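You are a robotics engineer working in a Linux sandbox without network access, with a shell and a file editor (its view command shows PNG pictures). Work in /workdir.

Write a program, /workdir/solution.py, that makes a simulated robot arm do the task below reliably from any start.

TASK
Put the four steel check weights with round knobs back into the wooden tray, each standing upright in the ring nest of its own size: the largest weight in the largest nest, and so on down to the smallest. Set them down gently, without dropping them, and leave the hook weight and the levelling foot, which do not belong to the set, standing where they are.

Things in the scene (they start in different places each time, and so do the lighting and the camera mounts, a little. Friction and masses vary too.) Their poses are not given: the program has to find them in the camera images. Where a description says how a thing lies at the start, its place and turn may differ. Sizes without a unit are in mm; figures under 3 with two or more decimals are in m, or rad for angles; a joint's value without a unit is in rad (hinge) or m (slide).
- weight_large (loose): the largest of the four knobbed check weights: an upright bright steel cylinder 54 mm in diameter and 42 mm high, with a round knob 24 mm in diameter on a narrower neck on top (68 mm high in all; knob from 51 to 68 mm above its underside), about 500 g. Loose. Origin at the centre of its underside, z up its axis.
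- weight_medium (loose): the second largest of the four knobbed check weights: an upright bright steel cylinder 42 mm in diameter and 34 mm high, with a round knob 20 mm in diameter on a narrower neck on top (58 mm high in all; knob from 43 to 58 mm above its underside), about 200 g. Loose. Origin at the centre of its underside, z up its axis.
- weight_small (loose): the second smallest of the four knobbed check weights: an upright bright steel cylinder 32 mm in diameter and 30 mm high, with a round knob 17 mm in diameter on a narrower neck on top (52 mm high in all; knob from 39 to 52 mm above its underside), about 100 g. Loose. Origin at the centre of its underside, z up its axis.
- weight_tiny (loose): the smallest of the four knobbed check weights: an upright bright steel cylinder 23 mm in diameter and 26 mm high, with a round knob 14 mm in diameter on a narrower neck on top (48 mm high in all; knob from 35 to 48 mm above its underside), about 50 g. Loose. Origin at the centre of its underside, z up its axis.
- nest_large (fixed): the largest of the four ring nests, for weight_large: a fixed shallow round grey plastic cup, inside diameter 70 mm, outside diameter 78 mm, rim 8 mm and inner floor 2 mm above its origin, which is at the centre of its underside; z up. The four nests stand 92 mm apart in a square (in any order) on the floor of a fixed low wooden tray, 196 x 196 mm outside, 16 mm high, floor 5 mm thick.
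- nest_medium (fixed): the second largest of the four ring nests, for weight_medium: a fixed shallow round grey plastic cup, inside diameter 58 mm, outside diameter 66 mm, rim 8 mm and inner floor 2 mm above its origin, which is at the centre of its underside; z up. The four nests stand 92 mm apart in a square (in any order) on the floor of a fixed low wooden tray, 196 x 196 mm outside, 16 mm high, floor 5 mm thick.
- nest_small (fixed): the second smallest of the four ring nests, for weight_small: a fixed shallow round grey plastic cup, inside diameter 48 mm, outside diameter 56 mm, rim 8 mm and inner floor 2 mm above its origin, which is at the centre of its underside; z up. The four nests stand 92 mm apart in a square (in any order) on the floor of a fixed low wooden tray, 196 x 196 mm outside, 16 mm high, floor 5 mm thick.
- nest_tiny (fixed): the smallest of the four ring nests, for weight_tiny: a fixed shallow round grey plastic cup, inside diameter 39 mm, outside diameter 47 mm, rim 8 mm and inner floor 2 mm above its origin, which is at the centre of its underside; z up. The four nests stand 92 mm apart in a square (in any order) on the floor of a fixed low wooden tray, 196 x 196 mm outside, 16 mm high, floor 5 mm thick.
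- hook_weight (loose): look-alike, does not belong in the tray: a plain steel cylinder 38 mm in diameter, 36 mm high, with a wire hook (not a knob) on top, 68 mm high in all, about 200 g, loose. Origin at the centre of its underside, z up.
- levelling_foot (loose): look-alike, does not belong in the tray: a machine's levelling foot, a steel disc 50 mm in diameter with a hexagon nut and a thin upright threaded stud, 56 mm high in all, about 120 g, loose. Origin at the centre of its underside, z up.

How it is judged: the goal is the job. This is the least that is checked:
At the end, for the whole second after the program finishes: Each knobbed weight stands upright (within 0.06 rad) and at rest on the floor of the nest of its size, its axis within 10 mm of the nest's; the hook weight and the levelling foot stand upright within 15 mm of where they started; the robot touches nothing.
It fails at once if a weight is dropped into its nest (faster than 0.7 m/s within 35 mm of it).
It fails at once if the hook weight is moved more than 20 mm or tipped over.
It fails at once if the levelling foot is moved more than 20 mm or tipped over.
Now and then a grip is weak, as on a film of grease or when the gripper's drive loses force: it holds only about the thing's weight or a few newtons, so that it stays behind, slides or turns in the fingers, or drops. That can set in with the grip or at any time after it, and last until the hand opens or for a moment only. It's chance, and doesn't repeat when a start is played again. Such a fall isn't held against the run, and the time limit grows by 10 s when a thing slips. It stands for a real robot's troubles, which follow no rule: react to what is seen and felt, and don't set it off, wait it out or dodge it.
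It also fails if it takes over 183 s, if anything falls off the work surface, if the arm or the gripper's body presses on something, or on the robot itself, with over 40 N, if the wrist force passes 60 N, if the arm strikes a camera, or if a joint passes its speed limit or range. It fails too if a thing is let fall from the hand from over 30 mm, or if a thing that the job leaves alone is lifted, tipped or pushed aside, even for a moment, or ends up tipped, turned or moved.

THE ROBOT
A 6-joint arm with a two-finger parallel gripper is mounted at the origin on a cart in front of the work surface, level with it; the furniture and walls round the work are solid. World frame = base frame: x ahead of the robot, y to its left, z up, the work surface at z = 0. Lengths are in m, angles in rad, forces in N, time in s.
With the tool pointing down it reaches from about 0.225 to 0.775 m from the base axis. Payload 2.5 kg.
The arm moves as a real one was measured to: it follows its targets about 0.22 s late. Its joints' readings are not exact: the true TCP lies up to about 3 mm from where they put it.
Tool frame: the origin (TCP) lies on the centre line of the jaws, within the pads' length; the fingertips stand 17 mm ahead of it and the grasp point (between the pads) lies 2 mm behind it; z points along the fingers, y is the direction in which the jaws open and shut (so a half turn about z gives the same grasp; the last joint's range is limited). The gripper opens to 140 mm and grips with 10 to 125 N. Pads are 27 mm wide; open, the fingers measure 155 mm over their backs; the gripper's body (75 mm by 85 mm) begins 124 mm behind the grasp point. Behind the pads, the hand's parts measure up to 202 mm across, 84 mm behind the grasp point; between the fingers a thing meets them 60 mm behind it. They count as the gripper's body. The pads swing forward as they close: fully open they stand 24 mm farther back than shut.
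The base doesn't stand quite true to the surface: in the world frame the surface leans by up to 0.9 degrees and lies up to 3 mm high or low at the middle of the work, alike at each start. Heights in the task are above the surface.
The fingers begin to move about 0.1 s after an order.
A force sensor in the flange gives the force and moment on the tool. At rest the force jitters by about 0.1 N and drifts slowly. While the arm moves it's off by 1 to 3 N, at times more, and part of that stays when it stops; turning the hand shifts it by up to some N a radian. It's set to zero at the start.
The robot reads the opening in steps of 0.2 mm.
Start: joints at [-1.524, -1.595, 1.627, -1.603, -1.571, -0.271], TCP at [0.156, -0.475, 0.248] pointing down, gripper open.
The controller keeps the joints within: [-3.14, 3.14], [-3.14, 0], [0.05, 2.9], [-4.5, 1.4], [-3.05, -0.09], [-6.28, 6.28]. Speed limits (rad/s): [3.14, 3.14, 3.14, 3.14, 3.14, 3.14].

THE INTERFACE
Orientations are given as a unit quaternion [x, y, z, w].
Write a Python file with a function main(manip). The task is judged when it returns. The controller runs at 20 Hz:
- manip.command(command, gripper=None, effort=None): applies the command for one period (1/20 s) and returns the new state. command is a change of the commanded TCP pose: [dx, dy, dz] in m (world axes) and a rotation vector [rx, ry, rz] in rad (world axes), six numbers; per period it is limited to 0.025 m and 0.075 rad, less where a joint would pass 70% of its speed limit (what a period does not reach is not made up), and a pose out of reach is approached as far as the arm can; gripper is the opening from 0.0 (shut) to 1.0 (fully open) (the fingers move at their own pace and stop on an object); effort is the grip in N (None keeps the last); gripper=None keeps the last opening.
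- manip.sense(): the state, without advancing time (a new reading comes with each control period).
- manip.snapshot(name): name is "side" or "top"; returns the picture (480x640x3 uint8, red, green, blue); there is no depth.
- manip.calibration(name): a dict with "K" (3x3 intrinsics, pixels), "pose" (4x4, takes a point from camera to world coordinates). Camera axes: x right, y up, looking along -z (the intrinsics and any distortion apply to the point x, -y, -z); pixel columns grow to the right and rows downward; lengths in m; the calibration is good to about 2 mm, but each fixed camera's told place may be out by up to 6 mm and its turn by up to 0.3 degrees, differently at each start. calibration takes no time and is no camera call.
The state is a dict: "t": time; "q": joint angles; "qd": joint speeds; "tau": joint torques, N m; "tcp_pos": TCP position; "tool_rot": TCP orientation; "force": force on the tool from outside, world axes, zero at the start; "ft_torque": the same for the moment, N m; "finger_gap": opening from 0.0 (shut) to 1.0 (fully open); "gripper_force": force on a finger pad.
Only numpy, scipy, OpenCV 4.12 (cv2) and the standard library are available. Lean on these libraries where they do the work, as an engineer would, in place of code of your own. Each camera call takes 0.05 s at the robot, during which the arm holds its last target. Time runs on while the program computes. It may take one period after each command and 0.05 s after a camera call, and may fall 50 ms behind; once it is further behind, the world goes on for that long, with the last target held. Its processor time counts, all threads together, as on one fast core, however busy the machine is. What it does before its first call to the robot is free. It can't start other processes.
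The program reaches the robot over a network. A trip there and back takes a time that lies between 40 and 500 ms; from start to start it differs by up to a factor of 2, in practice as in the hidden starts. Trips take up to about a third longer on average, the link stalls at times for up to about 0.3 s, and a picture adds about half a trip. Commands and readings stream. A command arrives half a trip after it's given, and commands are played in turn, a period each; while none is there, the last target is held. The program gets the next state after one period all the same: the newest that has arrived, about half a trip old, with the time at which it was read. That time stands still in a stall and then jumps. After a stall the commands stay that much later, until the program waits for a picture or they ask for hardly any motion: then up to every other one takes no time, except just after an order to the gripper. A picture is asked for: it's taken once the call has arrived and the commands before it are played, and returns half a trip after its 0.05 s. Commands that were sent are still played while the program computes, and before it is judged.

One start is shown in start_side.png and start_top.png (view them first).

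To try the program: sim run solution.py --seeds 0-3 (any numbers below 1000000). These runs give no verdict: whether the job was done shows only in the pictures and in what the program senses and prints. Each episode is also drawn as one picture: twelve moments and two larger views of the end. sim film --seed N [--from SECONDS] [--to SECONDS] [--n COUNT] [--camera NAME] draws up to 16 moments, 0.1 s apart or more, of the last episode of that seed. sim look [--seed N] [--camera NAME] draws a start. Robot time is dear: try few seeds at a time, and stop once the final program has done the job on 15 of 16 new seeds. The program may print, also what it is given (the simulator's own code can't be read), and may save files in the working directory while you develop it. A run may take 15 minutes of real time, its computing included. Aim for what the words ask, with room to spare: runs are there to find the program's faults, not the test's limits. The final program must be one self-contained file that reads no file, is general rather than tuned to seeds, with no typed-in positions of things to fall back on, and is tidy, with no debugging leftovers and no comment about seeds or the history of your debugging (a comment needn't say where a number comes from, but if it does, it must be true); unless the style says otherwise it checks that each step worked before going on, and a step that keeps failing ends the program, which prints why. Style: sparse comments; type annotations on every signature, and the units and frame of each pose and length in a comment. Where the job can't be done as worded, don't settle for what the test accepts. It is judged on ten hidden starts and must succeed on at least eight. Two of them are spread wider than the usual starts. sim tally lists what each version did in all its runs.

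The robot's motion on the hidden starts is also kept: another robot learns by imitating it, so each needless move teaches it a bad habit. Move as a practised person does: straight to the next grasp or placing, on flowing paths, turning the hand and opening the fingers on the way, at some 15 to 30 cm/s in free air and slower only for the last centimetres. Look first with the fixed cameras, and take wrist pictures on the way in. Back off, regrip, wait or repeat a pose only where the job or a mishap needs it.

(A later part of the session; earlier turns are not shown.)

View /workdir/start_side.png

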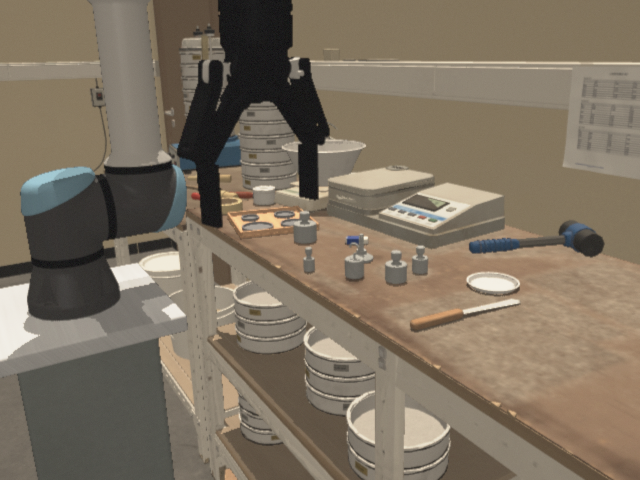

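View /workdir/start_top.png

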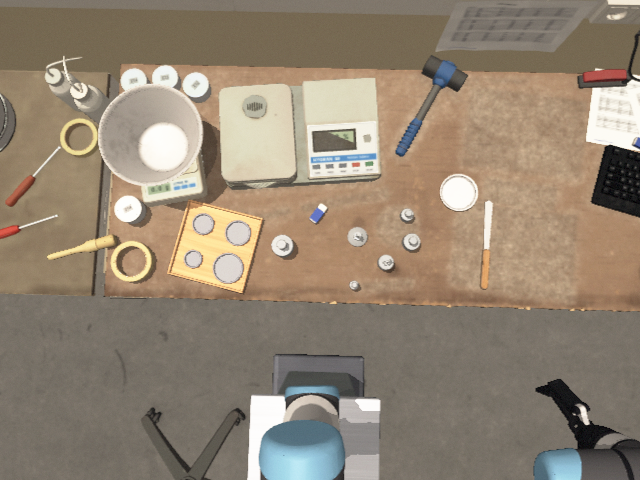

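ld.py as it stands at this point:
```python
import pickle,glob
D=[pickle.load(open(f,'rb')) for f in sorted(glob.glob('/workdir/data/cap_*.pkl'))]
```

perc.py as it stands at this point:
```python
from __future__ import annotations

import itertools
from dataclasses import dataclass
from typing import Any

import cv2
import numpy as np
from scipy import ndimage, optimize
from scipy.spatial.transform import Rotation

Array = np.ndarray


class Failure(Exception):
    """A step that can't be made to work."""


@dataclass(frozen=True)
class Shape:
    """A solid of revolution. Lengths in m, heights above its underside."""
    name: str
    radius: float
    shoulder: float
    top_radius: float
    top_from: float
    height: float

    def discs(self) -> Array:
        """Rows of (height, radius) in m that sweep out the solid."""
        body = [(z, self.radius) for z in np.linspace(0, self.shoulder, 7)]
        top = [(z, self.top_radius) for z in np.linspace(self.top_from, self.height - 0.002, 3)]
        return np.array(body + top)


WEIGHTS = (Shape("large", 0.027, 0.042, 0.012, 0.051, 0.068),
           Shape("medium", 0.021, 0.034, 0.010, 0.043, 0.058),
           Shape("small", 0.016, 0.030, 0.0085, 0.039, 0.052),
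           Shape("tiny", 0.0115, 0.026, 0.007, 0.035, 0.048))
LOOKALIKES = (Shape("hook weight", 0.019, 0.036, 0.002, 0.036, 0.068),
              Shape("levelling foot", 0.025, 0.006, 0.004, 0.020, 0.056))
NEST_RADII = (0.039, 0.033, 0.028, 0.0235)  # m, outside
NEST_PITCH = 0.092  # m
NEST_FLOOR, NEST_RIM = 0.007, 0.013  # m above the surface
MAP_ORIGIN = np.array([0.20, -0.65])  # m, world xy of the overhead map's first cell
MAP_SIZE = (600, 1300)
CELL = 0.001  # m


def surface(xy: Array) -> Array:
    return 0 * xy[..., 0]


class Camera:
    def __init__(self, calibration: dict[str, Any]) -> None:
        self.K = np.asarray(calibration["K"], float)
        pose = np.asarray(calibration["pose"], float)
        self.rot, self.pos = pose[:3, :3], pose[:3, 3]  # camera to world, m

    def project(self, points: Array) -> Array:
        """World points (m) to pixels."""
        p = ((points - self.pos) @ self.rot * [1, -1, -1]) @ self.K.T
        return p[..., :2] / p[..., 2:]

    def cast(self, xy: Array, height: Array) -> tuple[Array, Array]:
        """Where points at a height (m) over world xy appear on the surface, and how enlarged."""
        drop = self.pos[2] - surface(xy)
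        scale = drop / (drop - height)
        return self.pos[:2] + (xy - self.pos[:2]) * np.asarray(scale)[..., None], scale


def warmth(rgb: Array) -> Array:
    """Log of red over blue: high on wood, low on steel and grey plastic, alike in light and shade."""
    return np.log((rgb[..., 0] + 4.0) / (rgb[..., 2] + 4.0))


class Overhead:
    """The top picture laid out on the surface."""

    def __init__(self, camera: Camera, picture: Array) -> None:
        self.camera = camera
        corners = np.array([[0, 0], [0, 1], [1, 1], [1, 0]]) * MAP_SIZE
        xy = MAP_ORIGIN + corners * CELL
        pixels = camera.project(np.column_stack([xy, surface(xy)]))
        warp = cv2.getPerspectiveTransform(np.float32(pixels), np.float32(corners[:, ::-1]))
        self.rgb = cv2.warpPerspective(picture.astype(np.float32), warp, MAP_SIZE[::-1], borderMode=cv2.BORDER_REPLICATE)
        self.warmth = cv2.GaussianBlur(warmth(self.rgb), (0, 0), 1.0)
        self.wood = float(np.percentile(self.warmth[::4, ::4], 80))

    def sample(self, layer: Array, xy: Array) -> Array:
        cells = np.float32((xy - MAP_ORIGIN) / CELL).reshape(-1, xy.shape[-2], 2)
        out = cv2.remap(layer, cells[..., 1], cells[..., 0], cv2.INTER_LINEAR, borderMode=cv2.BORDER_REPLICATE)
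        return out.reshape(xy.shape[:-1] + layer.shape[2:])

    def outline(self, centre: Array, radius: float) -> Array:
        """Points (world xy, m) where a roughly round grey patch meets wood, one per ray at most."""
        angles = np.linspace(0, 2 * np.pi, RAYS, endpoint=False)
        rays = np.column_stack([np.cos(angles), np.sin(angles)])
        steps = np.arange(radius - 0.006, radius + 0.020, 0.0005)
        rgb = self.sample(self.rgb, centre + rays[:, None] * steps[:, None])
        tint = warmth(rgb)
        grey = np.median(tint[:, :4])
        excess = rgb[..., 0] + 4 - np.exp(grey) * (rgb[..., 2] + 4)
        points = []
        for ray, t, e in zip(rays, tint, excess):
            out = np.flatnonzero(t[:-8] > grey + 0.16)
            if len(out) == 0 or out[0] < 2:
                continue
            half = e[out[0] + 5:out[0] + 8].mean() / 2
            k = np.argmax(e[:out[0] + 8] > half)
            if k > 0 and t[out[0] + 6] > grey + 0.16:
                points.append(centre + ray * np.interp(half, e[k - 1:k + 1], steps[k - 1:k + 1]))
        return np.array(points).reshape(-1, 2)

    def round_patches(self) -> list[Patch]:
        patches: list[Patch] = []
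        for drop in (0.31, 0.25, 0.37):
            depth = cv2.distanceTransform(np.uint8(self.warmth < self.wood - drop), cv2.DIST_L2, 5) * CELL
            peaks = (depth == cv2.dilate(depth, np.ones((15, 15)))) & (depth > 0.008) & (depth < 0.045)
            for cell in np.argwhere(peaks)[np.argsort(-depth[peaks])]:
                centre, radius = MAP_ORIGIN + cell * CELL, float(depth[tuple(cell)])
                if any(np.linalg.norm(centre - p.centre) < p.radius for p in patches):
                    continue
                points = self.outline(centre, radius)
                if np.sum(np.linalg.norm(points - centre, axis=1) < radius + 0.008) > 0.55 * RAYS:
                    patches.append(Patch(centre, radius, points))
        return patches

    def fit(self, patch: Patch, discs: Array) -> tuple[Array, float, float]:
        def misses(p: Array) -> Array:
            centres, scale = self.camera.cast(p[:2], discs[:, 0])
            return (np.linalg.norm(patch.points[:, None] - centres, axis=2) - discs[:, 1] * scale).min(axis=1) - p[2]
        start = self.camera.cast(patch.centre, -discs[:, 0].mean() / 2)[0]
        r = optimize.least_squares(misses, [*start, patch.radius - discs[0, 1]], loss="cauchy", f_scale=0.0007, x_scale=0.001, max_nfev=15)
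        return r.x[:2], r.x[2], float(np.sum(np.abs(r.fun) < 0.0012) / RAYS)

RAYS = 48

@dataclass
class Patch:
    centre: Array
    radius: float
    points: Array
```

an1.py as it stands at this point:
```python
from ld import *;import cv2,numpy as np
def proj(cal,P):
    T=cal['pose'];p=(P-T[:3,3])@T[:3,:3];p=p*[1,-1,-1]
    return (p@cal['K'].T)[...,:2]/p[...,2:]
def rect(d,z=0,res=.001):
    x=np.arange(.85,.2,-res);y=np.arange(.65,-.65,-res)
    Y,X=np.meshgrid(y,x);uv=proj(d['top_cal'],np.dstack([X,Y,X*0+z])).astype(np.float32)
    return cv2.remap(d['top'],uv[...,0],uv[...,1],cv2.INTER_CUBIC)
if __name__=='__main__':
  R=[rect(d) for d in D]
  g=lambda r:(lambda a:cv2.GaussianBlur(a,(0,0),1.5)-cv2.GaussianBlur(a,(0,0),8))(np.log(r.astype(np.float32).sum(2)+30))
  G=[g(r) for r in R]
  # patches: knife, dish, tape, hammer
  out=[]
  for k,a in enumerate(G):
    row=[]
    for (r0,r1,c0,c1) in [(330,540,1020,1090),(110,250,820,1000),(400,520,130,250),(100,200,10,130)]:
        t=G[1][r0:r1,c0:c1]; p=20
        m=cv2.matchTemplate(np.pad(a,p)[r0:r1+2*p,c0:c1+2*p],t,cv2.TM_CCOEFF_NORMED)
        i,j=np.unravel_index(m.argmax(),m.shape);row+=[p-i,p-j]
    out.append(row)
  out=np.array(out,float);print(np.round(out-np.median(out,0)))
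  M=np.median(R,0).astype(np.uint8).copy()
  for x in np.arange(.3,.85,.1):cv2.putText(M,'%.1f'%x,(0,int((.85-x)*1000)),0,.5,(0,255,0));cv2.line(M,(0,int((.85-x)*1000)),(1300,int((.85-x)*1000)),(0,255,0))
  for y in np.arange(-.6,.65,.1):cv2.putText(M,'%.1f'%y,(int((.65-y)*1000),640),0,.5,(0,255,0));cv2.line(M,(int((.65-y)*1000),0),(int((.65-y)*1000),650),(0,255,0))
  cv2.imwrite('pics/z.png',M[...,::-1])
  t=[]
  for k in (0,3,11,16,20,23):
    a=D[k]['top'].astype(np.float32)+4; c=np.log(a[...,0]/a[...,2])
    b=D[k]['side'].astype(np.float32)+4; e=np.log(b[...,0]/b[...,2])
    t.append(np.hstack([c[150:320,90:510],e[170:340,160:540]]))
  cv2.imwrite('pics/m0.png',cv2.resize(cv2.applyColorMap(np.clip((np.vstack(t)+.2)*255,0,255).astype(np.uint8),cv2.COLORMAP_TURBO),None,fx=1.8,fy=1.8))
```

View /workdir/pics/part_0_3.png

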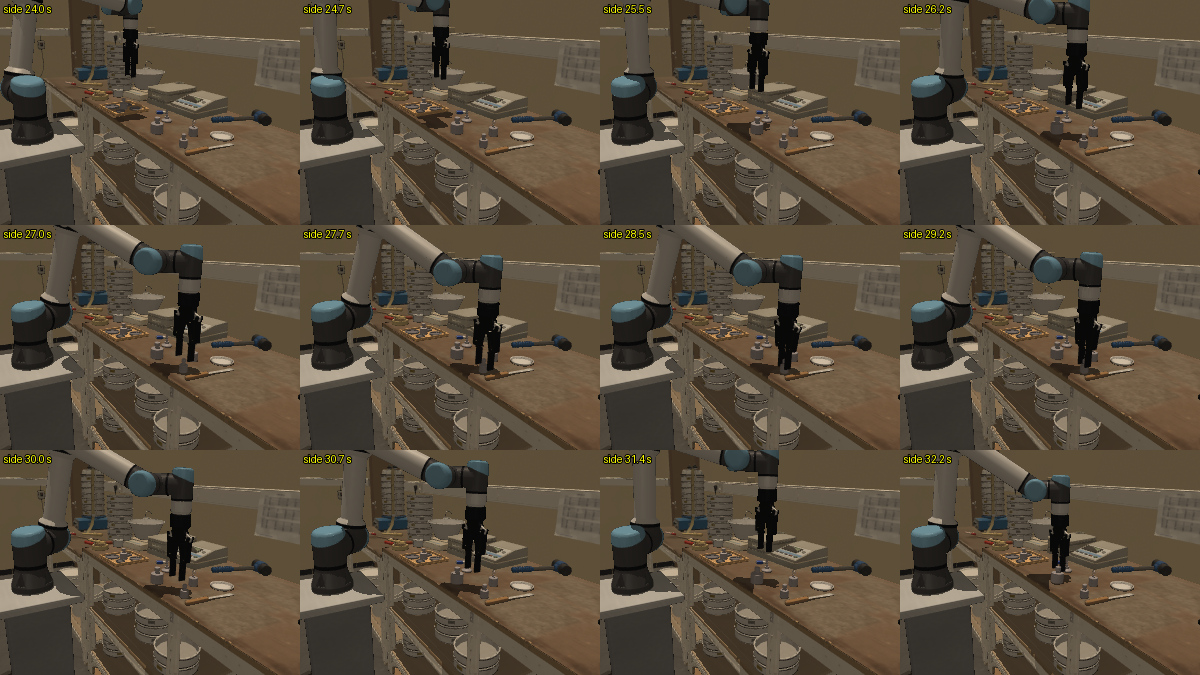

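```bash
cd /workdir; cat > solution.py <<'E'
"""Put the four knobbed check weights back into their nests.

Lengths are in m, angles in rad, forces in N. "xy" is a place in the world frame and a "height" is
measured from the work surface. A hand pose is [x, y, z, yaw, tilt]: the TCP in the world frame, and
the downward tool leant by tilt about its jaw axis, then turned by yaw about world z.
"""
from __future__ import annotations

import itertools
from dataclasses import dataclass
from typing import Any, Callable

import cv2
import numpy as np
from scipy import ndimage, optimize, special
from scipy.spatial.transform import Rotation

Array = np.ndarray


class Failure(Exception):
    """The job can't be finished."""


class Mishap(Exception):
    """A step went wrong; the scene needs a new look."""


@dataclass(frozen=True)
class Shape:
    """A round body with a narrower top. Lengths in m, measured from its axis and underside."""
    name: str
    radius: float
    shoulder: float
    top_radius: float
    top_from: float
    height: float

    def discs(self) -> Array:
        """Rows of (height, radius), in m, that sweep out the shape."""
        body = [(z, self.radius) for z in np.linspace(0, self.shoulder, 7)]
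        top = [(z, self.top_radius) for z in np.linspace(self.top_from, self.height - 0.002, 3)]
        return np.array(body + top)


WEIGHTS = (Shape("large weight", 0.027, 0.042, 0.012, 0.051, 0.068),
           Shape("medium weight", 0.021, 0.034, 0.010, 0.043, 0.058),
           Shape("small weight", 0.016, 0.030, 0.0085, 0.039, 0.052),
           Shape("tiny weight", 0.0115, 0.026, 0.007, 0.035, 0.048))
LOOKALIKES = (Shape("hook weight", 0.019, 0.036, 0.002, 0.036, 0.068),
              Shape("levelling foot", 0.025, 0.006, 0.004, 0.020, 0.056))
NEST_RADII = (0.039, 0.033, 0.028, 0.0235)  # m, outside, in the order of WEIGHTS
NEST_PITCH, NEST_PLAY, TRAY_SIDE = 0.092, 0.008, 0.196  # m
NEST_FLOOR, NEST_RIM, TRAY_WALL = 0.007, 0.013, 0.016  # m, heights
TALL_CLUTTER = 0.13  # m, the height assumed for large things round the work

MAP_ORIGIN, MAP_SIZE, CELL = np.array([0.20, -0.65]), (600, 1300), 0.001  # m, world xy; cells; m
RAYS = 48
EDGE_BIAS = -0.0007  # m, by which outlines come out too small

PERIOD = 0.05  # s
STROKE, PAD_WIDTH, PAD_THICKNESS = 0.140, 0.027, 0.009  # m
CAP_BEHIND_TCP = 0.357  # m, along the tool axis to the wrist's blue cap
GRIP = 10.0  # N, light enough that a weight pressed on the floor gives way in the fingers
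OPEN_PLAY, RELEASE_PLAY = 0.011, 0.007  # m, between each pad and the weight
CRUISE, LANDING, ACCELERATION, TURN_RATE = 0.28, 0.03, 0.7, 1.0  # m/s, m/s, m/s^2, rad/s
MAX_TRIES = 5


def surface(xy: Array) -> Array:
    """World z (m) of the work surface at xy; its lean was measured by touch."""
    return 0.0015 + 0.0088 * (xy[..., 0] - 0.45) + 0.005 * (xy[..., 1] + 0.06)


def above(xy: Array, height: float) -> Array:
    """The world point (m) at a height (m) over xy."""
    return np.append(xy, surface(xy) + height)


def direction(angle: Array | float) -> Array:
    return np.stack([np.cos(angle), np.sin(angle)], axis=-1)


def distance(a: Array, b: Array) -> Array:
    return np.linalg.norm(a - b, axis=-1)


@dataclass(eq=False)
class Thing:
    shape: Shape
    xy: Array  # m, the middle of its body
    support: float = 0.0  # m, the height of what it rests on
    heading: float | None = None  # rad from world x to the knob end, if it lies on its side
    nest: Array | None = None  # m, xy of the nest it belongs in
    tries: int = 0

    def seated(self) -> bool:
        return self.heading is None and bool(distance(self.xy, self.nest) < NEST_PLAY + 0.001)

    def columns(self) -> list[list[float]]:
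        """Upright cylinders that enclose it: world x, y, radius and top height, in m."""
        s = self.shape
        if self.heading is None:
            return [[*self.xy, s.radius, self.support + s.height]]
        knob = self.xy + direction(self.heading) * ((s.top_from + s.height - s.shoulder) / 2)
        return [[*self.xy, np.hypot(s.radius, s.shoulder / 2), self.support + 2 * s.radius],
                [*knob, 1.3 * s.top_radius, self.support + s.radius + s.top_radius]]


# ---------------------------------------------------------------- seeing

class Camera:
    """The top camera, with a running estimate of the error in its told pose."""

    def __init__(self, calibration: dict[str, Any]) -> None:
        self.K = np.asarray(calibration["K"], float)
        pose = np.asarray(calibration["pose"], float)
        self.rot, self.pos = pose[:3, :3], pose[:3, 3]  # camera to world, m
        self.covariance = np.diag([0.0035] * 3 + [0.002] * 3) ** 2  # shift (m) and turn (rad), world axes

    def project(self, points: Array) -> Array:
        """World points (m) to pixels."""
        p = ((points - self.pos) @ self.rot * [1, -1, -1]) @ self.K.T
        return p[..., :2] / p[..., 2:]

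    def locate(self, pixel: Array, z: float) -> Array:
        """The world point (m) at world z (m) that a pixel shows."""
        ray = self.rot @ (np.linalg.solve(self.K, [*pixel, 1]) * [1, -1, -1])
        return self.pos + ray * (z - self.pos[2]) / ray[2]

    def cast(self, xy: Array, height: Array | float) -> tuple[Array, Array]:
        """The xy on the surface behind points at a height (m) over xy, and their enlargement."""
        drop = self.pos[2] - surface(xy)
        scale = np.asarray(drop / (drop - height))
        return self.pos[:2] + (xy - self.pos[:2]) * scale[..., None], scale

    def sensitivity(self, point: Array) -> Array:
        """How the xy found for a world point (m) moves with the camera's shift and turn."""
        ray = point - self.pos
        motion = np.hstack([np.eye(3), np.cross(np.eye(3), ray).T])
        return motion[:2] - np.outer(ray[:2] / ray[2], motion[2])

    def correct(self, seen: Array, true: Array) -> Array:
        """Kalman update from a world point (m) as seen and as known; returns the shift and turn."""
        h = self.sensitivity(seen)
        gain = self.covariance @ h.T @ np.linalg.inv(h @ self.covariance @ h.T + 0.0008 ** 2 * np.eye(2))
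        change = gain @ (true - seen)[:2]
        self.covariance = self.covariance - gain @ h @ self.covariance
        self.pos = self.pos + change[:3]
        self.rot = Rotation.from_rotvec(change[3:]).as_matrix() @ self.rot
        return change


def warmth(rgb: Array) -> Array:
    """Log of red over blue: high on wood, low on steel and grey plastic, alike in light and shade."""
    return np.log((rgb[..., 0] + 4.0) / (rgb[..., 2] + 4.0))


def disc(diameter: int) -> Array:
    return cv2.getStructuringElement(cv2.MORPH_ELLIPSE, (diameter, diameter))


def find_cap(camera: Camera, picture: Array, expected: Array, wood: float) -> Array | None:
    """Where the wrist's blue cap is seen (world, m), near the world point (m) expected."""
    blue = cv2.morphologyEx(np.uint8(warmth(picture) < wood - 0.6), cv2.MORPH_OPEN, disc(21))
    _, _, stats, centres = cv2.connectedComponentsWithStats(blue)
    metres_per_pixel = (camera.pos[2] - expected[2]) / camera.K[0, 0]
    for area, centre in zip(stats[1:, cv2.CC_STAT_AREA], centres[1:]):
        seen = camera.locate(centre, expected[2])
        if distance(seen, expected) < 0.02 and 0.036 < np.sqrt(area / np.pi) * metres_per_pixel < 0.041:
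            return seen
    return None


@dataclass
class Patch:
    """A roughly round grey patch as it appears on the surface; world xy and radius in m."""
    centre: Array
    radius: float
    outline: Array


def sample(layer: Array, xy: Array) -> Array:
    """A map layer's values at the cells nearest to xy."""
    cells = np.rint((xy - MAP_ORIGIN) / CELL).astype(int)
    return layer[cells[..., 0].clip(0, MAP_SIZE[0] - 1), cells[..., 1].clip(0, MAP_SIZE[1] - 1)]


def paint(layer: Array, xy: Array, radius: float, value: int) -> None:
    """Fill a circle (m) in a map layer."""
    row, column = np.rint((xy - MAP_ORIGIN) / CELL).astype(int)
    cv2.circle(layer, (int(column), int(row)), int(radius / CELL), value, -1)


class Overhead:
    """A top picture laid out as a map of the surface: rows along world x, columns along world y."""

    def __init__(self, camera: Camera, picture: Array) -> None:
        self.camera = camera
        corners = np.array([[0, 0], [0, 1], [1, 1], [1, 0]]) * MAP_SIZE
        pixels = camera.project(np.array([above(MAP_ORIGIN + c * CELL, 0) for c in corners]))
        warp = cv2.getPerspectiveTransform(np.float32(pixels), np.float32(corners[:, ::-1]))
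        self.rgb = cv2.warpPerspective(np.float32(picture), warp, MAP_SIZE[::-1], borderMode=cv2.BORDER_REPLICATE)
        self.warmth = cv2.GaussianBlur(warmth(self.rgb), (0, 0), 1.0)
        self.wood = float(np.percentile(self.warmth[::4, ::4], 80))
        self.grey = np.uint8(self.warmth < self.wood - 0.28)

    def outline(self, centre: Array, radius: float) -> Array:
        """The xy at which rays out of a grey patch (centre and radius in m) meet wood."""
        rays = direction(np.linspace(0, 2 * np.pi, RAYS, endpoint=False))
        steps = np.arange(radius - 0.006, radius + 0.020, 0.0005)
        cells = np.float32((centre + rays[:, None] * steps[:, None] - MAP_ORIGIN) / CELL)
        rgb = cv2.remap(self.rgb, cells[..., 1], cells[..., 0], cv2.INTER_LINEAR, borderMode=cv2.BORDER_REPLICATE)
        tint = warmth(rgb)
        grey = np.median(tint[:, :4])
        wood_share = rgb[..., 0] + 4 - np.exp(grey) * (rgb[..., 2] + 4)  # zero on grey of any brightness
        points = []
        for ray, is_wood, share in zip(rays, tint > grey + 0.16, wood_share):
            first = int(np.argmax(is_wood[:-8]))
            half = share[first + 5:first + 8].mean() / 2
            k = int(np.argmax(share > half))
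            if first > 1 and is_wood[first + 6] and k > 0:
                points.append(centre + ray * np.interp(half, share[k - 1:k + 1], steps[k - 1:k + 1]))
        return np.reshape(points, (-1, 2))

    def round_patches(self) -> list[Patch]:
        patches: list[Patch] = []
        for below_wood in (0.31, 0.25, 0.37):
            depth = cv2.distanceTransform(np.uint8(self.warmth < self.wood - below_wood), cv2.DIST_L2, 5) * CELL
            peaks = (depth == cv2.dilate(depth, np.ones((15, 15)))) & (depth > 0.007) & (depth < 0.045)
            for cell in np.argwhere(peaks)[np.argsort(-depth[peaks])]:
                centre, radius = MAP_ORIGIN + cell * CELL, float(depth[tuple(cell)])
                if all(distance(centre, p.centre) > p.radius for p in patches):
                    outline = self.outline(centre, radius)
                    if np.sum(distance(outline, centre) < radius + 0.008) > 0.5 * RAYS:
                        patches.append(Patch(centre, radius, outline))
        return patches

    def fit(self, patch: Patch, discs: Array) -> tuple[Array, float]:
        """Fit a stack of discs (height, radius in m) to a patch: its xy, and a misfit near 0 if it suits."""
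        if abs(patch.radius - discs[0, 1]) > 0.007:
            return patch.centre, 99.0

        def misses(p: Array) -> Array:
            centres, scale = self.camera.cast(p[:2], discs[:, 0])
            return (distance(patch.outline[:, None], centres) - discs[:, 1] * scale).min(axis=1) - p[2]

        start = self.camera.cast(patch.centre, -discs[:, 0].mean() / 2)[0]
        best = optimize.least_squares(misses, [*start, patch.radius - discs[0, 1]], loss="cauchy",
                                      f_scale=0.0007, x_scale=0.001, max_nfev=15)
        matched = np.sum(np.abs(best.fun) < 0.0012) / RAYS
        return best.x[:2], ((best.x[2] - EDGE_BIAS) / 0.001) ** 2 + 10 * (1 - matched)

    def edges(self) -> Array:
        """Per cell, a complex number of up to unit size whose angle is twice that of the edge's normal."""
        light = cv2.GaussianBlur(np.log(self.rgb.mean(axis=2) + 10), (0, 0), 1.0)
        field = np.zeros(MAP_SIZE, np.complex64)
        for layer in (light, 2 * self.warmth):
            along_x, along_y = np.gradient(layer)
            field += (along_x + 1j * along_y) ** 2
        return field / (np.abs(field) + 0.025 ** 2)


def find_nests(view: Overhead, patches: list[Patch]) -> tuple[Array, float]:
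    """The nests' xy, largest first, and the tray's turn about world z (rad)."""
    options = []
    for radius in NEST_RADII:
        fits = [view.fit(p, np.array([[0.005, radius], [NEST_RIM, radius]])) for p in patches]
        options.append([f for f in fits if f[1] < 8])
    squares = []
    for choice in itertools.product(*options):
        seen = np.array([xy for xy, _ in choice])
        spokes = (seen - seen.mean(axis=0)) @ [1, 1j]
        turn = np.angle(-np.sum(spokes ** 4)) / 4
        corners = turn + np.pi / 4 + np.pi / 2 * np.rint((np.angle(spokes) - turn - np.pi / 4) / (np.pi / 2))
        square = seen.mean(axis=0) + direction(corners) * NEST_PITCH / np.sqrt(2)
        if distance(square, seen).max() < 0.004:
            squares.append((sum(misfit for _, misfit in choice), square, turn))
    if not squares:
        raise Failure("the tray's four nests aren't to be seen")
    return min(squares, key=lambda s: s[0])[1:]


def find_parts(view: Overhead, patches: list[Patch]) -> list[Thing]:
    """The weights and the look-alikes, told apart by the best match of outlines over all six."""
    shapes = WEIGHTS + LOOKALIKES
    if len(patches) < len(shapes):
        raise Failure("too few round steel parts are to be seen")
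    fits = [[view.fit(p, s.discs()) for p in patches] for s in shapes]
    _, chosen = optimize.linear_sum_assignment([[misfit for _, misfit in row] for row in fits])
    for shape, row, k in zip(shapes, fits, chosen):
        if row[k][1] > 7:
            raise Failure(f"the {shape.name} isn't to be seen")
    return [Thing(shape, row[k][0]) for shape, row, k in zip(shapes, fits, chosen)]


def silhouette(camera: Camera, thing: Thing) -> tuple[Array, Array, Array]:
    """A weight as the map should show it: xy on its edges, their doubled normals, and xy inside it."""
    s = thing.shape
    ring = direction(np.linspace(0, 2 * np.pi, 24, endpoint=False))
    if thing.heading is None:
        parts = [camera.cast(thing.xy + ring * r, thing.support + z)[0]
                 for r, z in ((s.radius, s.shoulder), (s.top_radius, s.height - 0.004))]
    else:
        axis, across = direction(thing.heading), direction(thing.heading + np.pi / 2)
        parts = [np.vstack([camera.cast(thing.xy + axis * (z - s.shoulder / 2) + across * ring[:, :1] * r,
                                        thing.support + s.radius + ring[:, 1] * r)[0] for z in ends])
                 for r, ends in ((s.radius, (0, s.shoulder)), (s.top_radius, (s.top_from, s.height)))]
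    points, normals, inside = [], [], []
    for part, count in zip(parts, (40, 20)):
        hull = cv2.convexHull(np.float32(part))[:, 0] @ [1, 1j]
        hull = np.append(hull, hull[0])
        run = np.append(0, np.cumsum(np.abs(np.diff(hull))))
        rim = np.interp(np.linspace(0, run[-1], count, endpoint=False), run, hull)
        tangent = np.roll(rim, -1) - np.roll(rim, 1)
        points.append(rim)
        normals.append(-(tangent / np.abs(tangent)) ** 2)
        inside.append(rim.mean() + 0.65 * (rim[::4] - rim.mean()))
    return np.concatenate(points)[:, None].view(float), np.concatenate(normals), np.concatenate(inside)[:, None].view(float)


class Scene:
    """Where everything is, as far as the top camera tells."""

    def __init__(self, camera: Camera, picture: Array) -> None:
        self.camera, self.first_picture = camera, picture
        view = Overhead(camera, picture)
        self.wood = view.wood
        patches = view.round_patches()
        nests, self.tray_turn = find_nests(view, patches)
        self.tray = nests.mean(axis=0)  # m, xy
        self.things = find_parts(view, [p for p in patches if self.tray_distance(p.centre) > 0])
        self.weights = self.things[:len(WEIGHTS)]
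        for weight, nest in zip(self.weights, nests):
            weight.nest = nest

        self.first_places = np.zeros(MAP_SIZE, np.uint8)
        for thing in self.things:
            paint(self.first_places, camera.cast(thing.xy, thing.shape.shoulder / 2)[0], thing.shape.radius + 0.012, 1)
        front_row = int(np.argmax(view.grey.mean(axis=1) < 0.4))
        self.front = MAP_ORIGIN[0] + front_row * CELL  # m, world x of the bench's near edge
        clutter = np.uint8((view.grey | (view.warmth > view.wood + 0.3)) > self.first_places)
        clutter[:front_row + 10] = 0
        paint(clutter, self.tray, TRAY_SIDE / np.sqrt(2) - 0.02, 0)
        low, tall = (cv2.morphologyEx(clutter, cv2.MORPH_OPEN, np.ones((n, n))) for n in (7, 45))
        self.low_distance, self.tall_distance = (cv2.distanceTransform(1 - m, cv2.DIST_L2, 5) * CELL for m in (low, tall))

    def tray_distance(self, xy: Array) -> Array:
        """How far (m) xy lies outside the tray."""
        axes = direction(self.tray_turn + np.array([0, np.pi / 2]))
        local = np.abs((xy - self.tray) @ axes.T)
        return np.maximum(np.maximum(local[..., 0], local[..., 1]) - TRAY_SIDE / 2, 0)

    def align(self, picture: Array, cap: Array) -> bool:
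        """Bring camera and places into line with the arm, whose cap is at a known world point (m)."""
        seen = find_cap(self.camera, picture, cap, self.wood)
        if seen is None:
            return False
        change = self.camera.correct(seen, cap)
        for xy in [self.tray] + [t.xy for t in self.things] + [w.nest for w in self.weights]:
            xy += self.camera.sensitivity(above(xy, 0.02)) @ change
        return True

    def support_at(self, weight: Thing, xy: Array) -> float:
        """The height (m) at which a weight rests at xy."""
        if self.tray_distance(xy) > 0:
            return 0.0
        fits_in = [distance(xy, w.nest) < w.shape.radius + NEST_PLAY + 0.001 - weight.shape.radius for w in self.weights]
        return NEST_FLOOR if any(fits_in) else NEST_RIM - 0.002

    def match(self, edges: Array, grey: Array, weight: Thing, xy: Array, headings: list[float | None],
              reach: float, step: float) -> tuple[float, Array, float | None]:
        """The best score (up to 1), xy and heading of a weight, on a grid (m) round xy."""
        offsets = np.arange(-reach, reach + step / 2, step)
        shifts = np.array(list(itertools.product(offsets, offsets)))[:, None]
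        results = []
        for heading in headings:
            guess = Thing(weight.shape, xy, self.support_at(weight, xy), heading)
            points, normals, inside = silhouette(self.camera, guess)
            scores = (sample(edges, points + shifts) * normals.conj()).real.mean(axis=1)
            scores -= 1 - sample(grey, inside + shifts).mean(axis=1)
            results.append((float(scores.max()), xy + shifts[scores.argmax(), 0], heading))
        return max(results, key=lambda r: r[0])

    def search(self, edges: Array, grey: Array, weight: Thing) -> tuple[float, Array, float | None]:
        """The best score, xy and heading of a weight anywhere on the bench, standing or lying."""
        busy = cv2.blur(np.abs(edges) * grey, (31, 31)) * (self.tall_distance > 0)
        busy[:int((self.front - MAP_ORIGIN[0]) / CELL) + 10] = 0
        headings = [None, *np.linspace(0, 2 * np.pi, 24, endpoint=False)]
        results = []
        for _ in range(8):
            spot = MAP_ORIGIN + np.array(np.unravel_index(busy.argmax(), MAP_SIZE)) * CELL
            paint(busy, spot, 0.03, 0)
            _, xy, heading = self.match(edges, grey, weight, spot, headings, 0.03, 0.002)
            nearby = [None] if heading is None else list(heading + np.linspace(-0.2, 0.2, 9))
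            results.append(self.match(edges, grey, weight, xy, nearby, 0.004, 0.001))
        return max(results, key=lambda r: r[0])

    def update(self, picture: Array) -> None:
        """Find every weight again, by the edges that the bare scene doesn't have."""
        view = Overhead(self.camera, picture)
        edges, old = view.edges(), Overhead(self.camera, self.first_picture).edges()
        edges *= 1 - (edges * old.conj()).real.clip(0, 1) * (1 - self.first_places)
        grey = view.grey.copy()

        def claim(thing: Thing) -> None:
            for x, y, radius, top in thing.columns():
                paint(grey, self.camera.cast(np.array([x, y]), top / 2)[0], radius, 0)

        def settle(weight: Thing, xy: Array, heading: float | None) -> None:
            weight.xy, weight.heading, weight.support = xy, heading, self.support_at(weight, xy)
            claim(weight)

        for thing in self.things[len(WEIGHTS):]:
            claim(thing)
        missing = []
        for weight in self.weights:
            score, xy, _ = self.match(edges, grey, weight, weight.xy, [None], 0.008, 0.001)
            if score > 0.55:
                settle(weight, xy, None)
            else:
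                missing.append(weight)
        for weight in missing:
            score, xy, heading = self.search(edges, grey, weight)
            if score < 0.35:
                raise Mishap(f"the {weight.shape.name} isn't to be seen")
            settle(weight, xy, heading)

    def clearances(self, points: Array, ignore: Thing | None) -> Array:
        """For sets of world points (m), the room (m) to the steel parts and to everything else."""
        xy = points[..., :2]
        x, y, height = (np.float32(a) for a in (xy[..., 0], xy[..., 1], points[..., 2] - surface(xy)))
        steel = np.ones_like(height)
        for cx, cy, radius, top in np.float32([c for t in self.things if t is not ignore for c in t.columns()]):
            steel = np.minimum(steel, np.maximum(np.sqrt((x - cx) ** 2 + (y - cy) ** 2) - radius, height - top))
        low = np.maximum(np.minimum(sample(self.low_distance, xy), self.tray_distance(xy)), height - TRAY_WALL)
        tall = np.maximum(sample(self.tall_distance, xy), height - TALL_CLUTTER)
        return np.stack([steel.min(axis=-1), np.minimum(np.minimum(low, tall), height).min(axis=-1)], axis=-1)


# ---------------------------------------------------------------- planning

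def orientation(pose: Array) -> Rotation:
    """Tool to world, for one or many hand poses."""
    return Rotation.from_euler("ZY", pose[..., 3:]) * Rotation.from_euler("x", np.pi)


def tip_ahead(gap: float) -> float:
    """How far (m) the fingertips stand ahead of the TCP at an opening (m)."""
    return 0.017 - (0.1 - np.sqrt(0.1 ** 2 - (gap / 2 - 0.005) ** 2))


def hand_points(gap: float) -> Array:
    """Corners of the pads, knuckles and body at an opening (m); tool frame, m."""
    tip, inner, outer = tip_ahead(gap), gap / 2, gap / 2 + PAD_THICKNESS
    corners = [(PAD_WIDTH / 2, inner, tip), (PAD_WIDTH / 2, outer, tip), (PAD_WIDTH / 2, outer, tip - 0.05),
               (0.018, inner + 0.04, -0.086), (0.038, 0.043, -0.126)]
    middles = [(0, side * y, tip) for side in (-1, 1) for y in (inner, outer)]
    return np.array([(a * x, b * y, z) for x, y, z in corners for a in (-1, 1) for b in (-1, 1)] + middles)


@dataclass
class Hold:
    """A weight in the hand."""
    weight: Thing
    gap: float  # m
    base: Array  # m, the middle of its underside in the tool frame
    axis: Array  # from underside to knob, tool frame
    slack: float = 0.0  # m, how much lower it may hang

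    def points(self) -> Array:
        """The rim of its underside where it hangs lowest; tool frame, m."""
        ring = direction(np.linspace(0, 2 * np.pi, 10, endpoint=False)) * self.weight.shape.radius
        return self.base - self.slack * self.axis + ring @ np.array([[0, 1, 0], np.cross([0, 1, 0], self.axis)])


def placed(poses: Array, points: Array) -> Array:
    """Tool-frame points (m) in the world frame, for each hand pose."""
    return poses[:, None, :3] + points @ orientation(poses).as_matrix().transpose(0, 2, 1)


def crowding(room: Array, wanted: Array | float) -> Array:
    """A cost that rises steeply as clearances (m) fall short; the steel parts count most."""
    return (np.maximum(wanted - room, 0) / wanted) ** 4 @ [1.0, 0.2]


def best_pose(scene: Scene, poses: Array, points: Array, ignore: Thing, preference: Array) -> Array:
    """Of some hand poses, the one with most room round the tool-frame points (m)."""
    room = scene.clearances(placed(poses, points), ignore)
    return poses[np.argmin(20 * crowding(room, np.array([0.022, 0.012])) + preference)]


def upright_pose(scene: Scene, tcp: Array, points: Array, weight: Thing, yaw_now: float) -> Array:
    """A downward hand pose at a world point (m), turned no more than room demands."""
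    yaws = np.append(yaw_now, np.radians(np.arange(-90, 91, 7.5)))
    poses = np.array([[*tcp, yaw, 0] for yaw in yaws])
    return best_pose(scene, poses, points, weight, 0.3 * np.abs(yaws - yaw_now) + 0.2 * np.abs(yaws))


def ease(u: Array, start: float, end: float) -> Array:
    w = np.clip((u - start) / (end - start), 0, 1)
    return w * w * (3 - 2 * w)


def arcs(start: Array, goal: Array, styles: Array, u: Array) -> Array:
    """Bezier paths of hand poses that leave and arrive vertically.

    A style is (lift at the start, lift at the goal, first swerve, second swerve), in m.
    """
    run = goal[:3] - start[:3]
    side = np.array([-run[1], run[0], 0]) / max(np.hypot(run[0], run[1]), 0.2)
    shares = np.array([0, 0, 0, 1 / 3, 2 / 3, 1, 1, 1])
    lifts = np.array([[0, 1, 1, 1, 0, 0, 0, 0], [0, 0, 0, 0, 1, 1, 1, 0]])
    controls = start[:3] + shares[:, None] * run + (styles[:, :2] @ lifts)[..., None] * [0, 0, 1]
    controls[:, 3:5] += styles[:, 2:, None] * side
    k = np.arange(8)
    basis = special.comb(7, k) * u[:, None] ** k * (1 - u[:, None]) ** (7 - k)
    angles = start[3:] + ease(u, 0.12, 0.8)[:, None] * (goal[3:] - start[3:])
    return np.concatenate([basis @ controls, np.broadcast_to(angles, (len(styles), *angles.shape))], axis=2)


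def choose_arc(scene: Scene, start: Array, goal: Array, gaps: tuple[float, float], hold: Hold | None) -> Array:
    """The shortest roomy path between hand poses, as the opening (m) changes; a load is kept low."""
    u = np.linspace(0, 1, 36)
    points = np.array([hand_points(gaps[0] + (gaps[1] - gaps[0]) * w) for w in ease(u, 0.3, 0.5)])
    if hold:
        points = np.concatenate([points, np.broadcast_to(hold.points(), (len(u), 10, 3))], axis=1)

    def cheapest(styles: list[tuple[float, ...]]) -> tuple[float, ...]:
        paths = arcs(start, goal, np.array(styles), u)
        xyz = paths[..., :3]
        room = scene.clearances(xyz[:, :, None] + (placed(paths[0], points) - xyz[0, :, None]), hold and hold.weight)
        from_ends = [room[:, [k]].clip(0.004) + 0.2 * distance(xyz[..., :2], xyz[:, [k], :2])[..., None] for k in (0, -1)]
        density = 1 + 100 * crowding(room, np.minimum(np.minimum(*from_ends), [0.026, 0.018]))
        if hold:
            over_edge = min(scene.front + 0.04, start[0], goal[0]) - xyz[..., 0]
            density += 100 * over_edge.clip(0) + 7 * (xyz[..., 2] - goal[2]).clip(0)
        costs = np.sum(distance(xyz[:, 1:], xyz[:, :-1]) * (density[:, 1:] + density[:, :-1]) / 2, axis=1)
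        return styles[int(np.argmin(costs + 0.15 * np.abs(np.array(styles)[:, 2:]).sum(axis=1)))]

    lifts = (0.04, 0.06, 0.08, 0.10, 0.125, 0.15)
    swerves = np.linspace(-0.18, 0.18, 7) if hold else (0.0,)
    style = cheapest([(h, h, a, b) for h in (0.04, 0.10) for a in swerves for b in swerves])
    style = cheapest([(a, b, *s) for a in (0.0, *lifts) for b in (0.0, *lifts) for s in {style[2:], (0.0, 0.0)}
                      if (a or start[2] > 0.09) and (b or goal[2] > 0.09)])
    return arcs(start, goal, np.array([style]), np.linspace(0, 1, 400))[0]


def timed(path: Array, landing: float) -> tuple[Array, Array]:
    """One hand pose per period along a path, slow for its last stretch (m), and each one's share of it."""
    steps = np.diff(path, axis=0)
    lengths = np.maximum(np.linalg.norm(steps[:, :3], axis=1), 1e-7)
    bend = np.linalg.norm(np.gradient(steps[:, :3] / lengths[:, None], axis=0), axis=1) / lengths
    limit = np.minimum(CRUISE, np.sqrt(ACCELERATION / (bend + 1e-6)).clip(0.03))
    limit = np.minimum(limit, TURN_RATE * lengths / (np.linalg.norm(steps[:, 3:], axis=1) + 1e-9))
    run = np.append(0, np.cumsum(lengths))
    limit = np.where(run[-1] - run[1:] < landing, np.minimum(limit, LANDING), limit)
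    squared = np.concatenate([[0], limit[:-1] ** 2, [0]])
    gain = 2 * ACCELERATION * run
    squared = np.minimum.accumulate(squared - gain) + gain
    speed = np.sqrt((np.minimum.accumulate((squared + gain)[::-1])[::-1] - gain).clip(0))
    times = np.append(0, np.cumsum(2 * lengths / (speed[1:] + speed[:-1])))
    ticks = np.linspace(0, times[-1], int(times[-1] / PERIOD) + 2)
    table = np.column_stack([path, np.linspace(0, 1, len(path))])
    table = np.column_stack([np.interp(ticks, times, column) for column in table.T])
    table = np.vstack([ndimage.uniform_filter1d(table, 3, axis=0, mode="nearest"), table[-1]])
    return table[:, :5], table[:, 5]


def straight(start: Array, goal: Array) -> Array:
    return np.linspace(start, goal, 100)


# ---------------------------------------------------------------- acting

class Arm:
    def __init__(self, manip: Any) -> None:
        self.manip = manip
        self.state = manip.sense()
        self.turn = Rotation.from_quat(self.state["tool_rot"])  # commanded, tool to world
        tool_x = self.turn.apply([1, 0, 0])
        self.pose = np.array([*self.state["tcp_pos"], np.arctan2(tool_x[1], tool_x[0]), 0])  # commanded
        self.opening = self.gap  # m, commanded
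        self.forces = [np.array(self.state["force"])] * 12

    @property
    def gap(self) -> float:
        """The measured opening, m."""
        return self.state["finger_gap"] * STROKE

    @property
    def tcp(self) -> Array:
        """The measured TCP; world frame, m."""
        return np.array(self.state["tcp_pos"])

    def step(self, pose: Array | None = None, opening: float | None = None) -> None:
        """Command a hand pose and an opening (m) for one period."""
        pose = self.pose if pose is None else pose
        turn = orientation(pose)
        change = np.append(pose[:3] - self.pose[:3], (turn * self.turn.inv()).as_rotvec())
        if opening is None or opening == self.opening:
            self.state = self.manip.command(change)
        else:
            self.opening = opening
            self.state = self.manip.command(change, opening / STROKE, GRIP)
        self.pose, self.turn = pose, turn
        self.forces = self.forces[1:] + [np.array(self.state["force"])]

    def wait(self, done: Callable[[], bool], seconds: float) -> bool:
        for _ in range(round(seconds / PERIOD)):
            if done():
                return True
            self.step()
        return done()

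    def near(self, tolerance: float) -> bool:
        """Whether the TCP is within a tolerance (m) of its target."""
        return bool(distance(self.tcp, self.pose[:3]) < tolerance)

    def bumped(self) -> bool:
        push = self.forces[-1] - np.median(self.forces[:-3], axis=0)
        return bool(push[2] > 8 or np.hypot(push[0], push[1]) > 12)

    def follow(self, path: Array, landing: float = 0.0, opening: float | None = None,
               alarm: Callable[[], bool] = lambda: False) -> bool:
        """Run along a path of hand poses, setting the opening (m) on the way; False if it had to stop."""
        poses, shares = timed(path, landing)
        for k, (pose, share) in enumerate(zip(poses, shares)):
            self.step(pose, opening if share > 0.3 else None)
            if share > 0.2 and self.bumped():
                self.give_way(poses[:k + 1])
                return False
            if alarm():
                speed = pose - poses[max(k - 1, 0)]
                for part in (0.7, 0.4, 0.15) if share < 0.7 else ():
                    self.step(self.pose + part * speed)
                return False
        return True

    def give_way(self, poses: Array) -> None:
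        """Draw the target back along the hand poses sent, to where the arm met resistance."""
        reached = int(np.argmin(distance(poses[:, :3], self.tcp)))
        goal = np.append(self.tcp, poses[reached, 3:])
        for pose in np.linspace(self.pose, goal, int(distance(self.pose[:3], goal[:3]) / 0.02) + 2)[1:]:
            self.step(pose)

    def picture(self) -> Array:
        picture = self.manip.snapshot("top")
        self.state = self.manip.sense()
        return picture


class Job:
    def __init__(self, manip: Any) -> None:
        self.arm = Arm(manip)
        self.scene = Scene(Camera(manip.calibration("top")), self.arm.picture())
        self.aligned_on_bench = self.aligned_on_tray = False

    def run(self) -> None:
        while todo := [w for w in self.scene.weights if not w.seated()]:
            try:
                for weight in self.order(todo):
                    self.put_back(weight)
            except Mishap as mishap:
                print(f"{mishap}: looking again")
            self.look_again()

    def order(self, weights: list[Thing]) -> tuple[Thing, ...]:
        """The order with the least empty travel and the fewest weights in the way."""
        def cost(order: tuple[Thing, ...]) -> float:
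            total, hand = 0.0, self.arm.pose[:2]
            for k, weight in enumerate(order):
                way = np.linspace(weight.xy, weight.nest, 30)
                others = [w.nest for w in order[:k]] + [w.xy for w in order[k + 1:]]
                total += distance(hand, weight.xy) + 0.08 * sum(distance(way, xy).min() < 0.06 for xy in others)
                total += 10 * sum(distance(weight.nest, w.xy) < 0.08 for w in order[k + 1:])
                hand = weight.nest
            return total

        return min(itertools.permutations(weights), key=cost)

    def put_back(self, weight: Thing) -> None:
        weight.tries += 1
        if weight.tries > MAX_TRIES:
            raise Failure(f"the {weight.shape.name} isn't in its nest after {MAX_TRIES} tries")
        if weight.heading is not None:
            self.stand_up(weight)
            raise Mishap(f"the {weight.shape.name} had to be stood up")
        self.take_to_nest(self.pick(weight))

    def align(self) -> bool:
        picture = self.arm.picture()
        return self.scene.align(picture, self.arm.tcp + [0, 0, CAP_BEHIND_TCP])

    def travel(self, goal: Array, opening: float) -> None:
        """Move the empty hand to a hand pose, setting the opening (m) on the way."""
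        path = choose_arc(self.scene, self.arm.pose, goal, (self.arm.opening, opening), None)
        if not self.arm.follow(path, opening=opening):
            raise Mishap("the hand bumped into something")

    def grip(self, weight: Thing) -> float:
        """Close on a weight's body; returns the opening (m)."""
        arm = self.arm
        if not arm.wait(lambda: arm.near(0.005) or arm.bumped(), 3) or arm.bumped():
            arm.give_way(arm.pose[None])
            raise Mishap(f"the fingers didn't get round the {weight.shape.name}")
        arm.step(opening=0.0)
        width = 2 * weight.shape.radius
        arm.wait(lambda: arm.gap < width + 0.001 and (arm.state["gripper_force"] > 0.6 * GRIP or arm.gap < width - 0.004), 2)
        if abs(arm.gap - width + 0.001) > 0.003:
            self.release(width)
            raise Mishap(f"the fingers missed the {weight.shape.name}")
        return arm.gap

    def release(self, width: float) -> None:
        """Let go of a thing of some width (m)."""
        self.arm.step(opening=width + 2 * RELEASE_PLAY)
        if not self.arm.wait(lambda: self.arm.gap > width + 0.002, 3):
            raise Failure("the gripper doesn't open")

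    def pick(self, weight: Thing) -> Hold:
        arm, shape = self.arm, weight.shape
        width = 2 * shape.radius
        opening = width + 2 * OPEN_PLAY
        tcp_height = max(0.013, 0.35 * shape.shoulder) + tip_ahead(width)  # m over its underside

        def grasp_pose(yaw_now: float) -> Array:
            return upright_pose(self.scene, above(weight.xy, weight.support + tcp_height), hand_points(opening), weight, yaw_now)

        if self.aligned_on_bench:
            self.travel(grasp_pose(arm.pose[3]), opening)
        else:
            self.travel(grasp_pose(0.0) + [0, 0, 0.075, 0, 0], opening)
            arm.wait(lambda: arm.near(0.02), 2)
            self.aligned_on_bench = any(self.align() for _ in range(3))
            if not self.aligned_on_bench:
                raise Failure("the top camera doesn't show the wrist where the arm says it is")
            goal = np.append(above(weight.xy, weight.support + tcp_height), arm.pose[3:])
            path = straight(arm.pose, goal)
            path[:, :2] = arm.pose[:2] + ease(np.linspace(0, 1, len(path)), 0, 0.4)[:, None] * (goal - arm.pose)[:2]
            if not arm.follow(path):
                raise Mishap("the hand bumped into something")
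        return Hold(weight, self.grip(weight), np.array([0, 0, tcp_height]), np.array([0, 0, -1.0]))

    def carry(self, hold: Hold, goal: Array) -> bool:
        """Take a weight to a hand pose and feel for its support there; False if it slipped or snagged."""
        arm = self.arm

        def slipped() -> bool:
            return arm.gap < hold.gap - 0.004

        goal = goal - [0, 0, 0.0005, 0, 0]
        path = choose_arc(self.scene, arm.pose, goal, (hold.gap, hold.gap), hold)
        if not arm.follow(path, 0.006 + hold.slack, alarm=slipped):
            return not slipped() and bool(distance(arm.tcp[:2], goal[:2]) < 0.006)
        unloaded = np.median(arm.forces[-8:], axis=0)[2]

        def touching() -> bool:
            return bool(arm.forces[-1][2] > unloaded + 2.5)

        for _ in range(4):
            arm.wait(lambda: touching() or slipped() or arm.tcp[2] < arm.pose[2] + 0.0002, 1.5)
            if touching() or slipped():
                break
            arm.step(arm.pose - [0, 0, 0.001, 0, 0])
        if arm.tcp[2] > arm.pose[2] + 0.002:
            arm.give_way(arm.pose[None])
        return not slipped()

    def after_slip(self, hold: Hold) -> Hold:
        """How a weight hangs once it has slid down in the fingers."""
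        arm, shape = self.arm, hold.weight.shape
        for _ in range(8):
            arm.step()
        if arm.gap < 2 * shape.top_radius - 0.005:
            raise Mishap(f"the {shape.name} slipped out")
        print(f"the {shape.name} slid in the fingers")
        tip, up = tip_ahead(arm.gap), np.array([0, 0, -1.0])
        if arm.gap > 2 * shape.radius - 0.004:
            return Hold(hold.weight, arm.gap, hold.base, hold.axis, shape.shoulder + tip - hold.base[2])
        return Hold(hold.weight, arm.gap, np.array([0, 0, tip + shape.shoulder + 0.002]), up, shape.height - shape.shoulder)

    def take_to_nest(self, hold: Hold) -> None:
        weight = hold.weight
        for _ in range(MAX_TRIES):
            points = hand_points(hold.gap + 2 * RELEASE_PLAY)
            goal = upright_pose(self.scene, above(weight.nest, NEST_FLOOR + hold.base[2]), points, weight, self.arm.pose[3])
            if self.carry(hold, goal):
                break
            hold = self.after_slip(hold)
        else:
            raise Failure(f"the {weight.shape.name} keeps snagging on its way to the nest")
        weight.xy, weight.support, weight.heading = weight.nest.copy(), NEST_FLOOR, None
        if not self.aligned_on_tray:
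            self.arm.step(opening=2 * (weight.shape.radius + RELEASE_PLAY))
            self.aligned_on_tray = self.align()
        self.release(2 * weight.shape.radius)

    def stand_up(self, weight: Thing) -> None:
        """Grip a fallen weight from its knob end, swing the hand a quarter turn and stand it on the bench."""
        arm, scene, shape = self.arm, self.scene, weight.shape
        width, lean = 2 * shape.radius, np.radians(30)
        opening = width + 2 * OPEN_PLAY
        half_turns = round((weight.heading - arm.pose[3]) / np.pi)
        sign = -1 if half_turns % 2 else 1
        depth = min(0.012, (shape.radius - (0.013 if weight.support else 0.010)) / np.cos(lean))  # m, tips past its axis
        along = max(shape.shoulder / 2, 0.017 + depth / 2)  # m from its underside
        axis = np.append(direction(weight.heading), 0)
        base = above(weight.xy, weight.support + shape.radius) - axis * shape.shoulder / 2
        pose = np.array([0, 0, 0, weight.heading - half_turns * np.pi, sign * lean])
        turn = orientation(pose)
        pose[:3] = base + axis * along + turn.apply([0, 0, depth - tip_ahead(width)])
        self.travel(pose, opening)
        hold = Hold(weight, self.grip(weight), turn.inv().apply(base - pose[:3]), turn.inv().apply(axis))

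        offsets = np.arange(-0.3, 0.31, 0.02)
        spots = np.array([weight.xy + (dx, dy) for dx in offsets for dy in offsets])
        spots = spots[(spots[:, 0] > scene.front + 0.06) & (np.linalg.norm(spots, axis=1) < 0.62)]
        spots = spots[scene.tray_distance(spots) > 0.05]
        poses = np.array([[*above(xy, 0), np.arctan2(xy[1], xy[0]) + side, sign * (lean - np.pi / 2)]
                          for xy in spots for side in (-np.pi / 2, np.pi / 2)])
        poses[:, :3] -= orientation(poses).apply(hold.base)
        points = np.vstack([hand_points(opening), hold.points() + 0.016 * hold.axis])
        goal = best_pose(scene, poses, points, weight, distance(poses[:, :2], weight.xy) + 0.1 * np.abs(poses[:, 3] - pose[3]))
        if not self.carry(hold, goal):
            self.take_to_nest(self.after_slip(hold))
            return
        self.release(width)
        weight.xy, weight.support, weight.heading = placed(goal[None], hold.base[None])[0, 0, :2], 0.0, None

    def look_again(self) -> None:
        """Draw back to the near edge of the bench, out of the top camera's way, and find the weights."""
        arm = self.arm
        for shift in (0.0, 0.1, -0.2):
            goal = np.array([self.scene.front - 0.05, arm.pose[1] + shift, 0.15, arm.pose[3], 0])
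            path = arcs(arm.pose, goal, np.array([[max(0.16 - arm.pose[2], 0.01), 0, 0, 0]]), np.linspace(0, 1, 400))[0]
            if not arm.follow(path):
                raise Failure("the hand bumped into something while drawing back")
            arm.wait(lambda: arm.near(0.02), 2)
            try:
                self.scene.update(arm.picture())
                return
            except Mishap as mishap:
                reason = str(mishap)
        raise Failure(reason)


def main(manip: Any) -> None:
    try:
        Job(manip).run()
        print("all four weights stand in their nests")
    except Failure as failure:
        print(f"stopped: {failure}")
E
cat > t2.py <<'E'
from ld import *;from solution import *;import time,solution as S
np.set_printoptions(precision=3,suppress=True,linewidth=200)
ims=[]
for k,d in enumerate(D):
    t=time.process_time();sc=Scene(Camera(d['top_cal']),d['top']);t=time.process_time()-t
    class A:pose=np.array([.156,-.475,.248,0,0])
    j=Job.__new__(Job);j.arm=A;j.scene=sc
    v=Overhead(sc.camera,d['top']).rgb.astype(np.uint8).copy();v[sc.low_distance==0]//=2;v[sc.tall_distance==0,0]=200
    px=lambda p:np.int32((p[...,:2]-MAP_ORIGIN)[...,::-1]/CELL)
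    for th in sc.things:cv2.putText(v,th.shape.name[0:2],tuple(px(th.xy).tolist()),0,.6,(255,0,0),2)
    pose=A.pose;gap=.14;out=[];T=0;tp=0
    for w in j.order(sc.weights):
        wd=2*w.shape.radius;op=wd+2*OPEN_PLAY;h=max(.013,.35*w.shape.shoulder)+tip_ahead(wd)
        g=upright_pose(sc,above(w.xy,h),hand_points(op),w,pose[3]);p=choose_arc(sc,pose,g,(gap,op),None)
        c0=min(sc.clearances(placed(p[i:i+1],hand_points(gap+(op-gap)*ease(i/399,.3,.5))),None)[0,0] for i in range(0,400,4))
        cg=sc.clearances(placed(g[None],hand_points(op)),w)[0]
        cv2.polylines(v,[px(p)],False,(0,0,255));T+=len(timed(p,0)[0])
        H=Hold(w,wd,np.array([0,0,h]),np.array([0,0,-1.]))
        g2=upright_pose(sc,above(w.nest,h+.007),hand_points(wd+.014),w,g[3]);t0=time.process_time();p2=choose_arc(sc,g,g2,(wd,wd),H);tp=max(tp,time.process_time()-t0)
        c=sc.clearances(placed(p2,np.vstack([hand_points(wd),H.points()])),w).min(0);T+=len(timed(p2,.006)[0])
        cv2.polylines(v,[px(p2)],False,(0,255,0) if p2[:,2].max()-h<.07 else (255,0,255),2)
        out.append('%s e%2d g%2d/%2d c%2d h%3d y%3d,%3d'%(w.shape.name[0],c0*1e3,*cg*1e3,c[0]*1e3,(p2[:,2].max()-h)*1e3,np.degrees(g[3]),np.degrees(g2[3])))
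        w.xy=w.nest.copy();w.support=.007;pose=g2;gap=wd+.014
    print(k,'%.2f %.2f %.1f %.3f'%(t,tp,T/20,sc.front),' | '.join(out));ims.append(cv2.resize(v[160:540,150:1100],None,fx=.63,fy=.63))
cv2.imwrite('pics/m0.png',np.vstack([np.hstack(ims[i*3:i*3+3]) for i in range(8)])[...,::-1])
E
python3 t2.py
```

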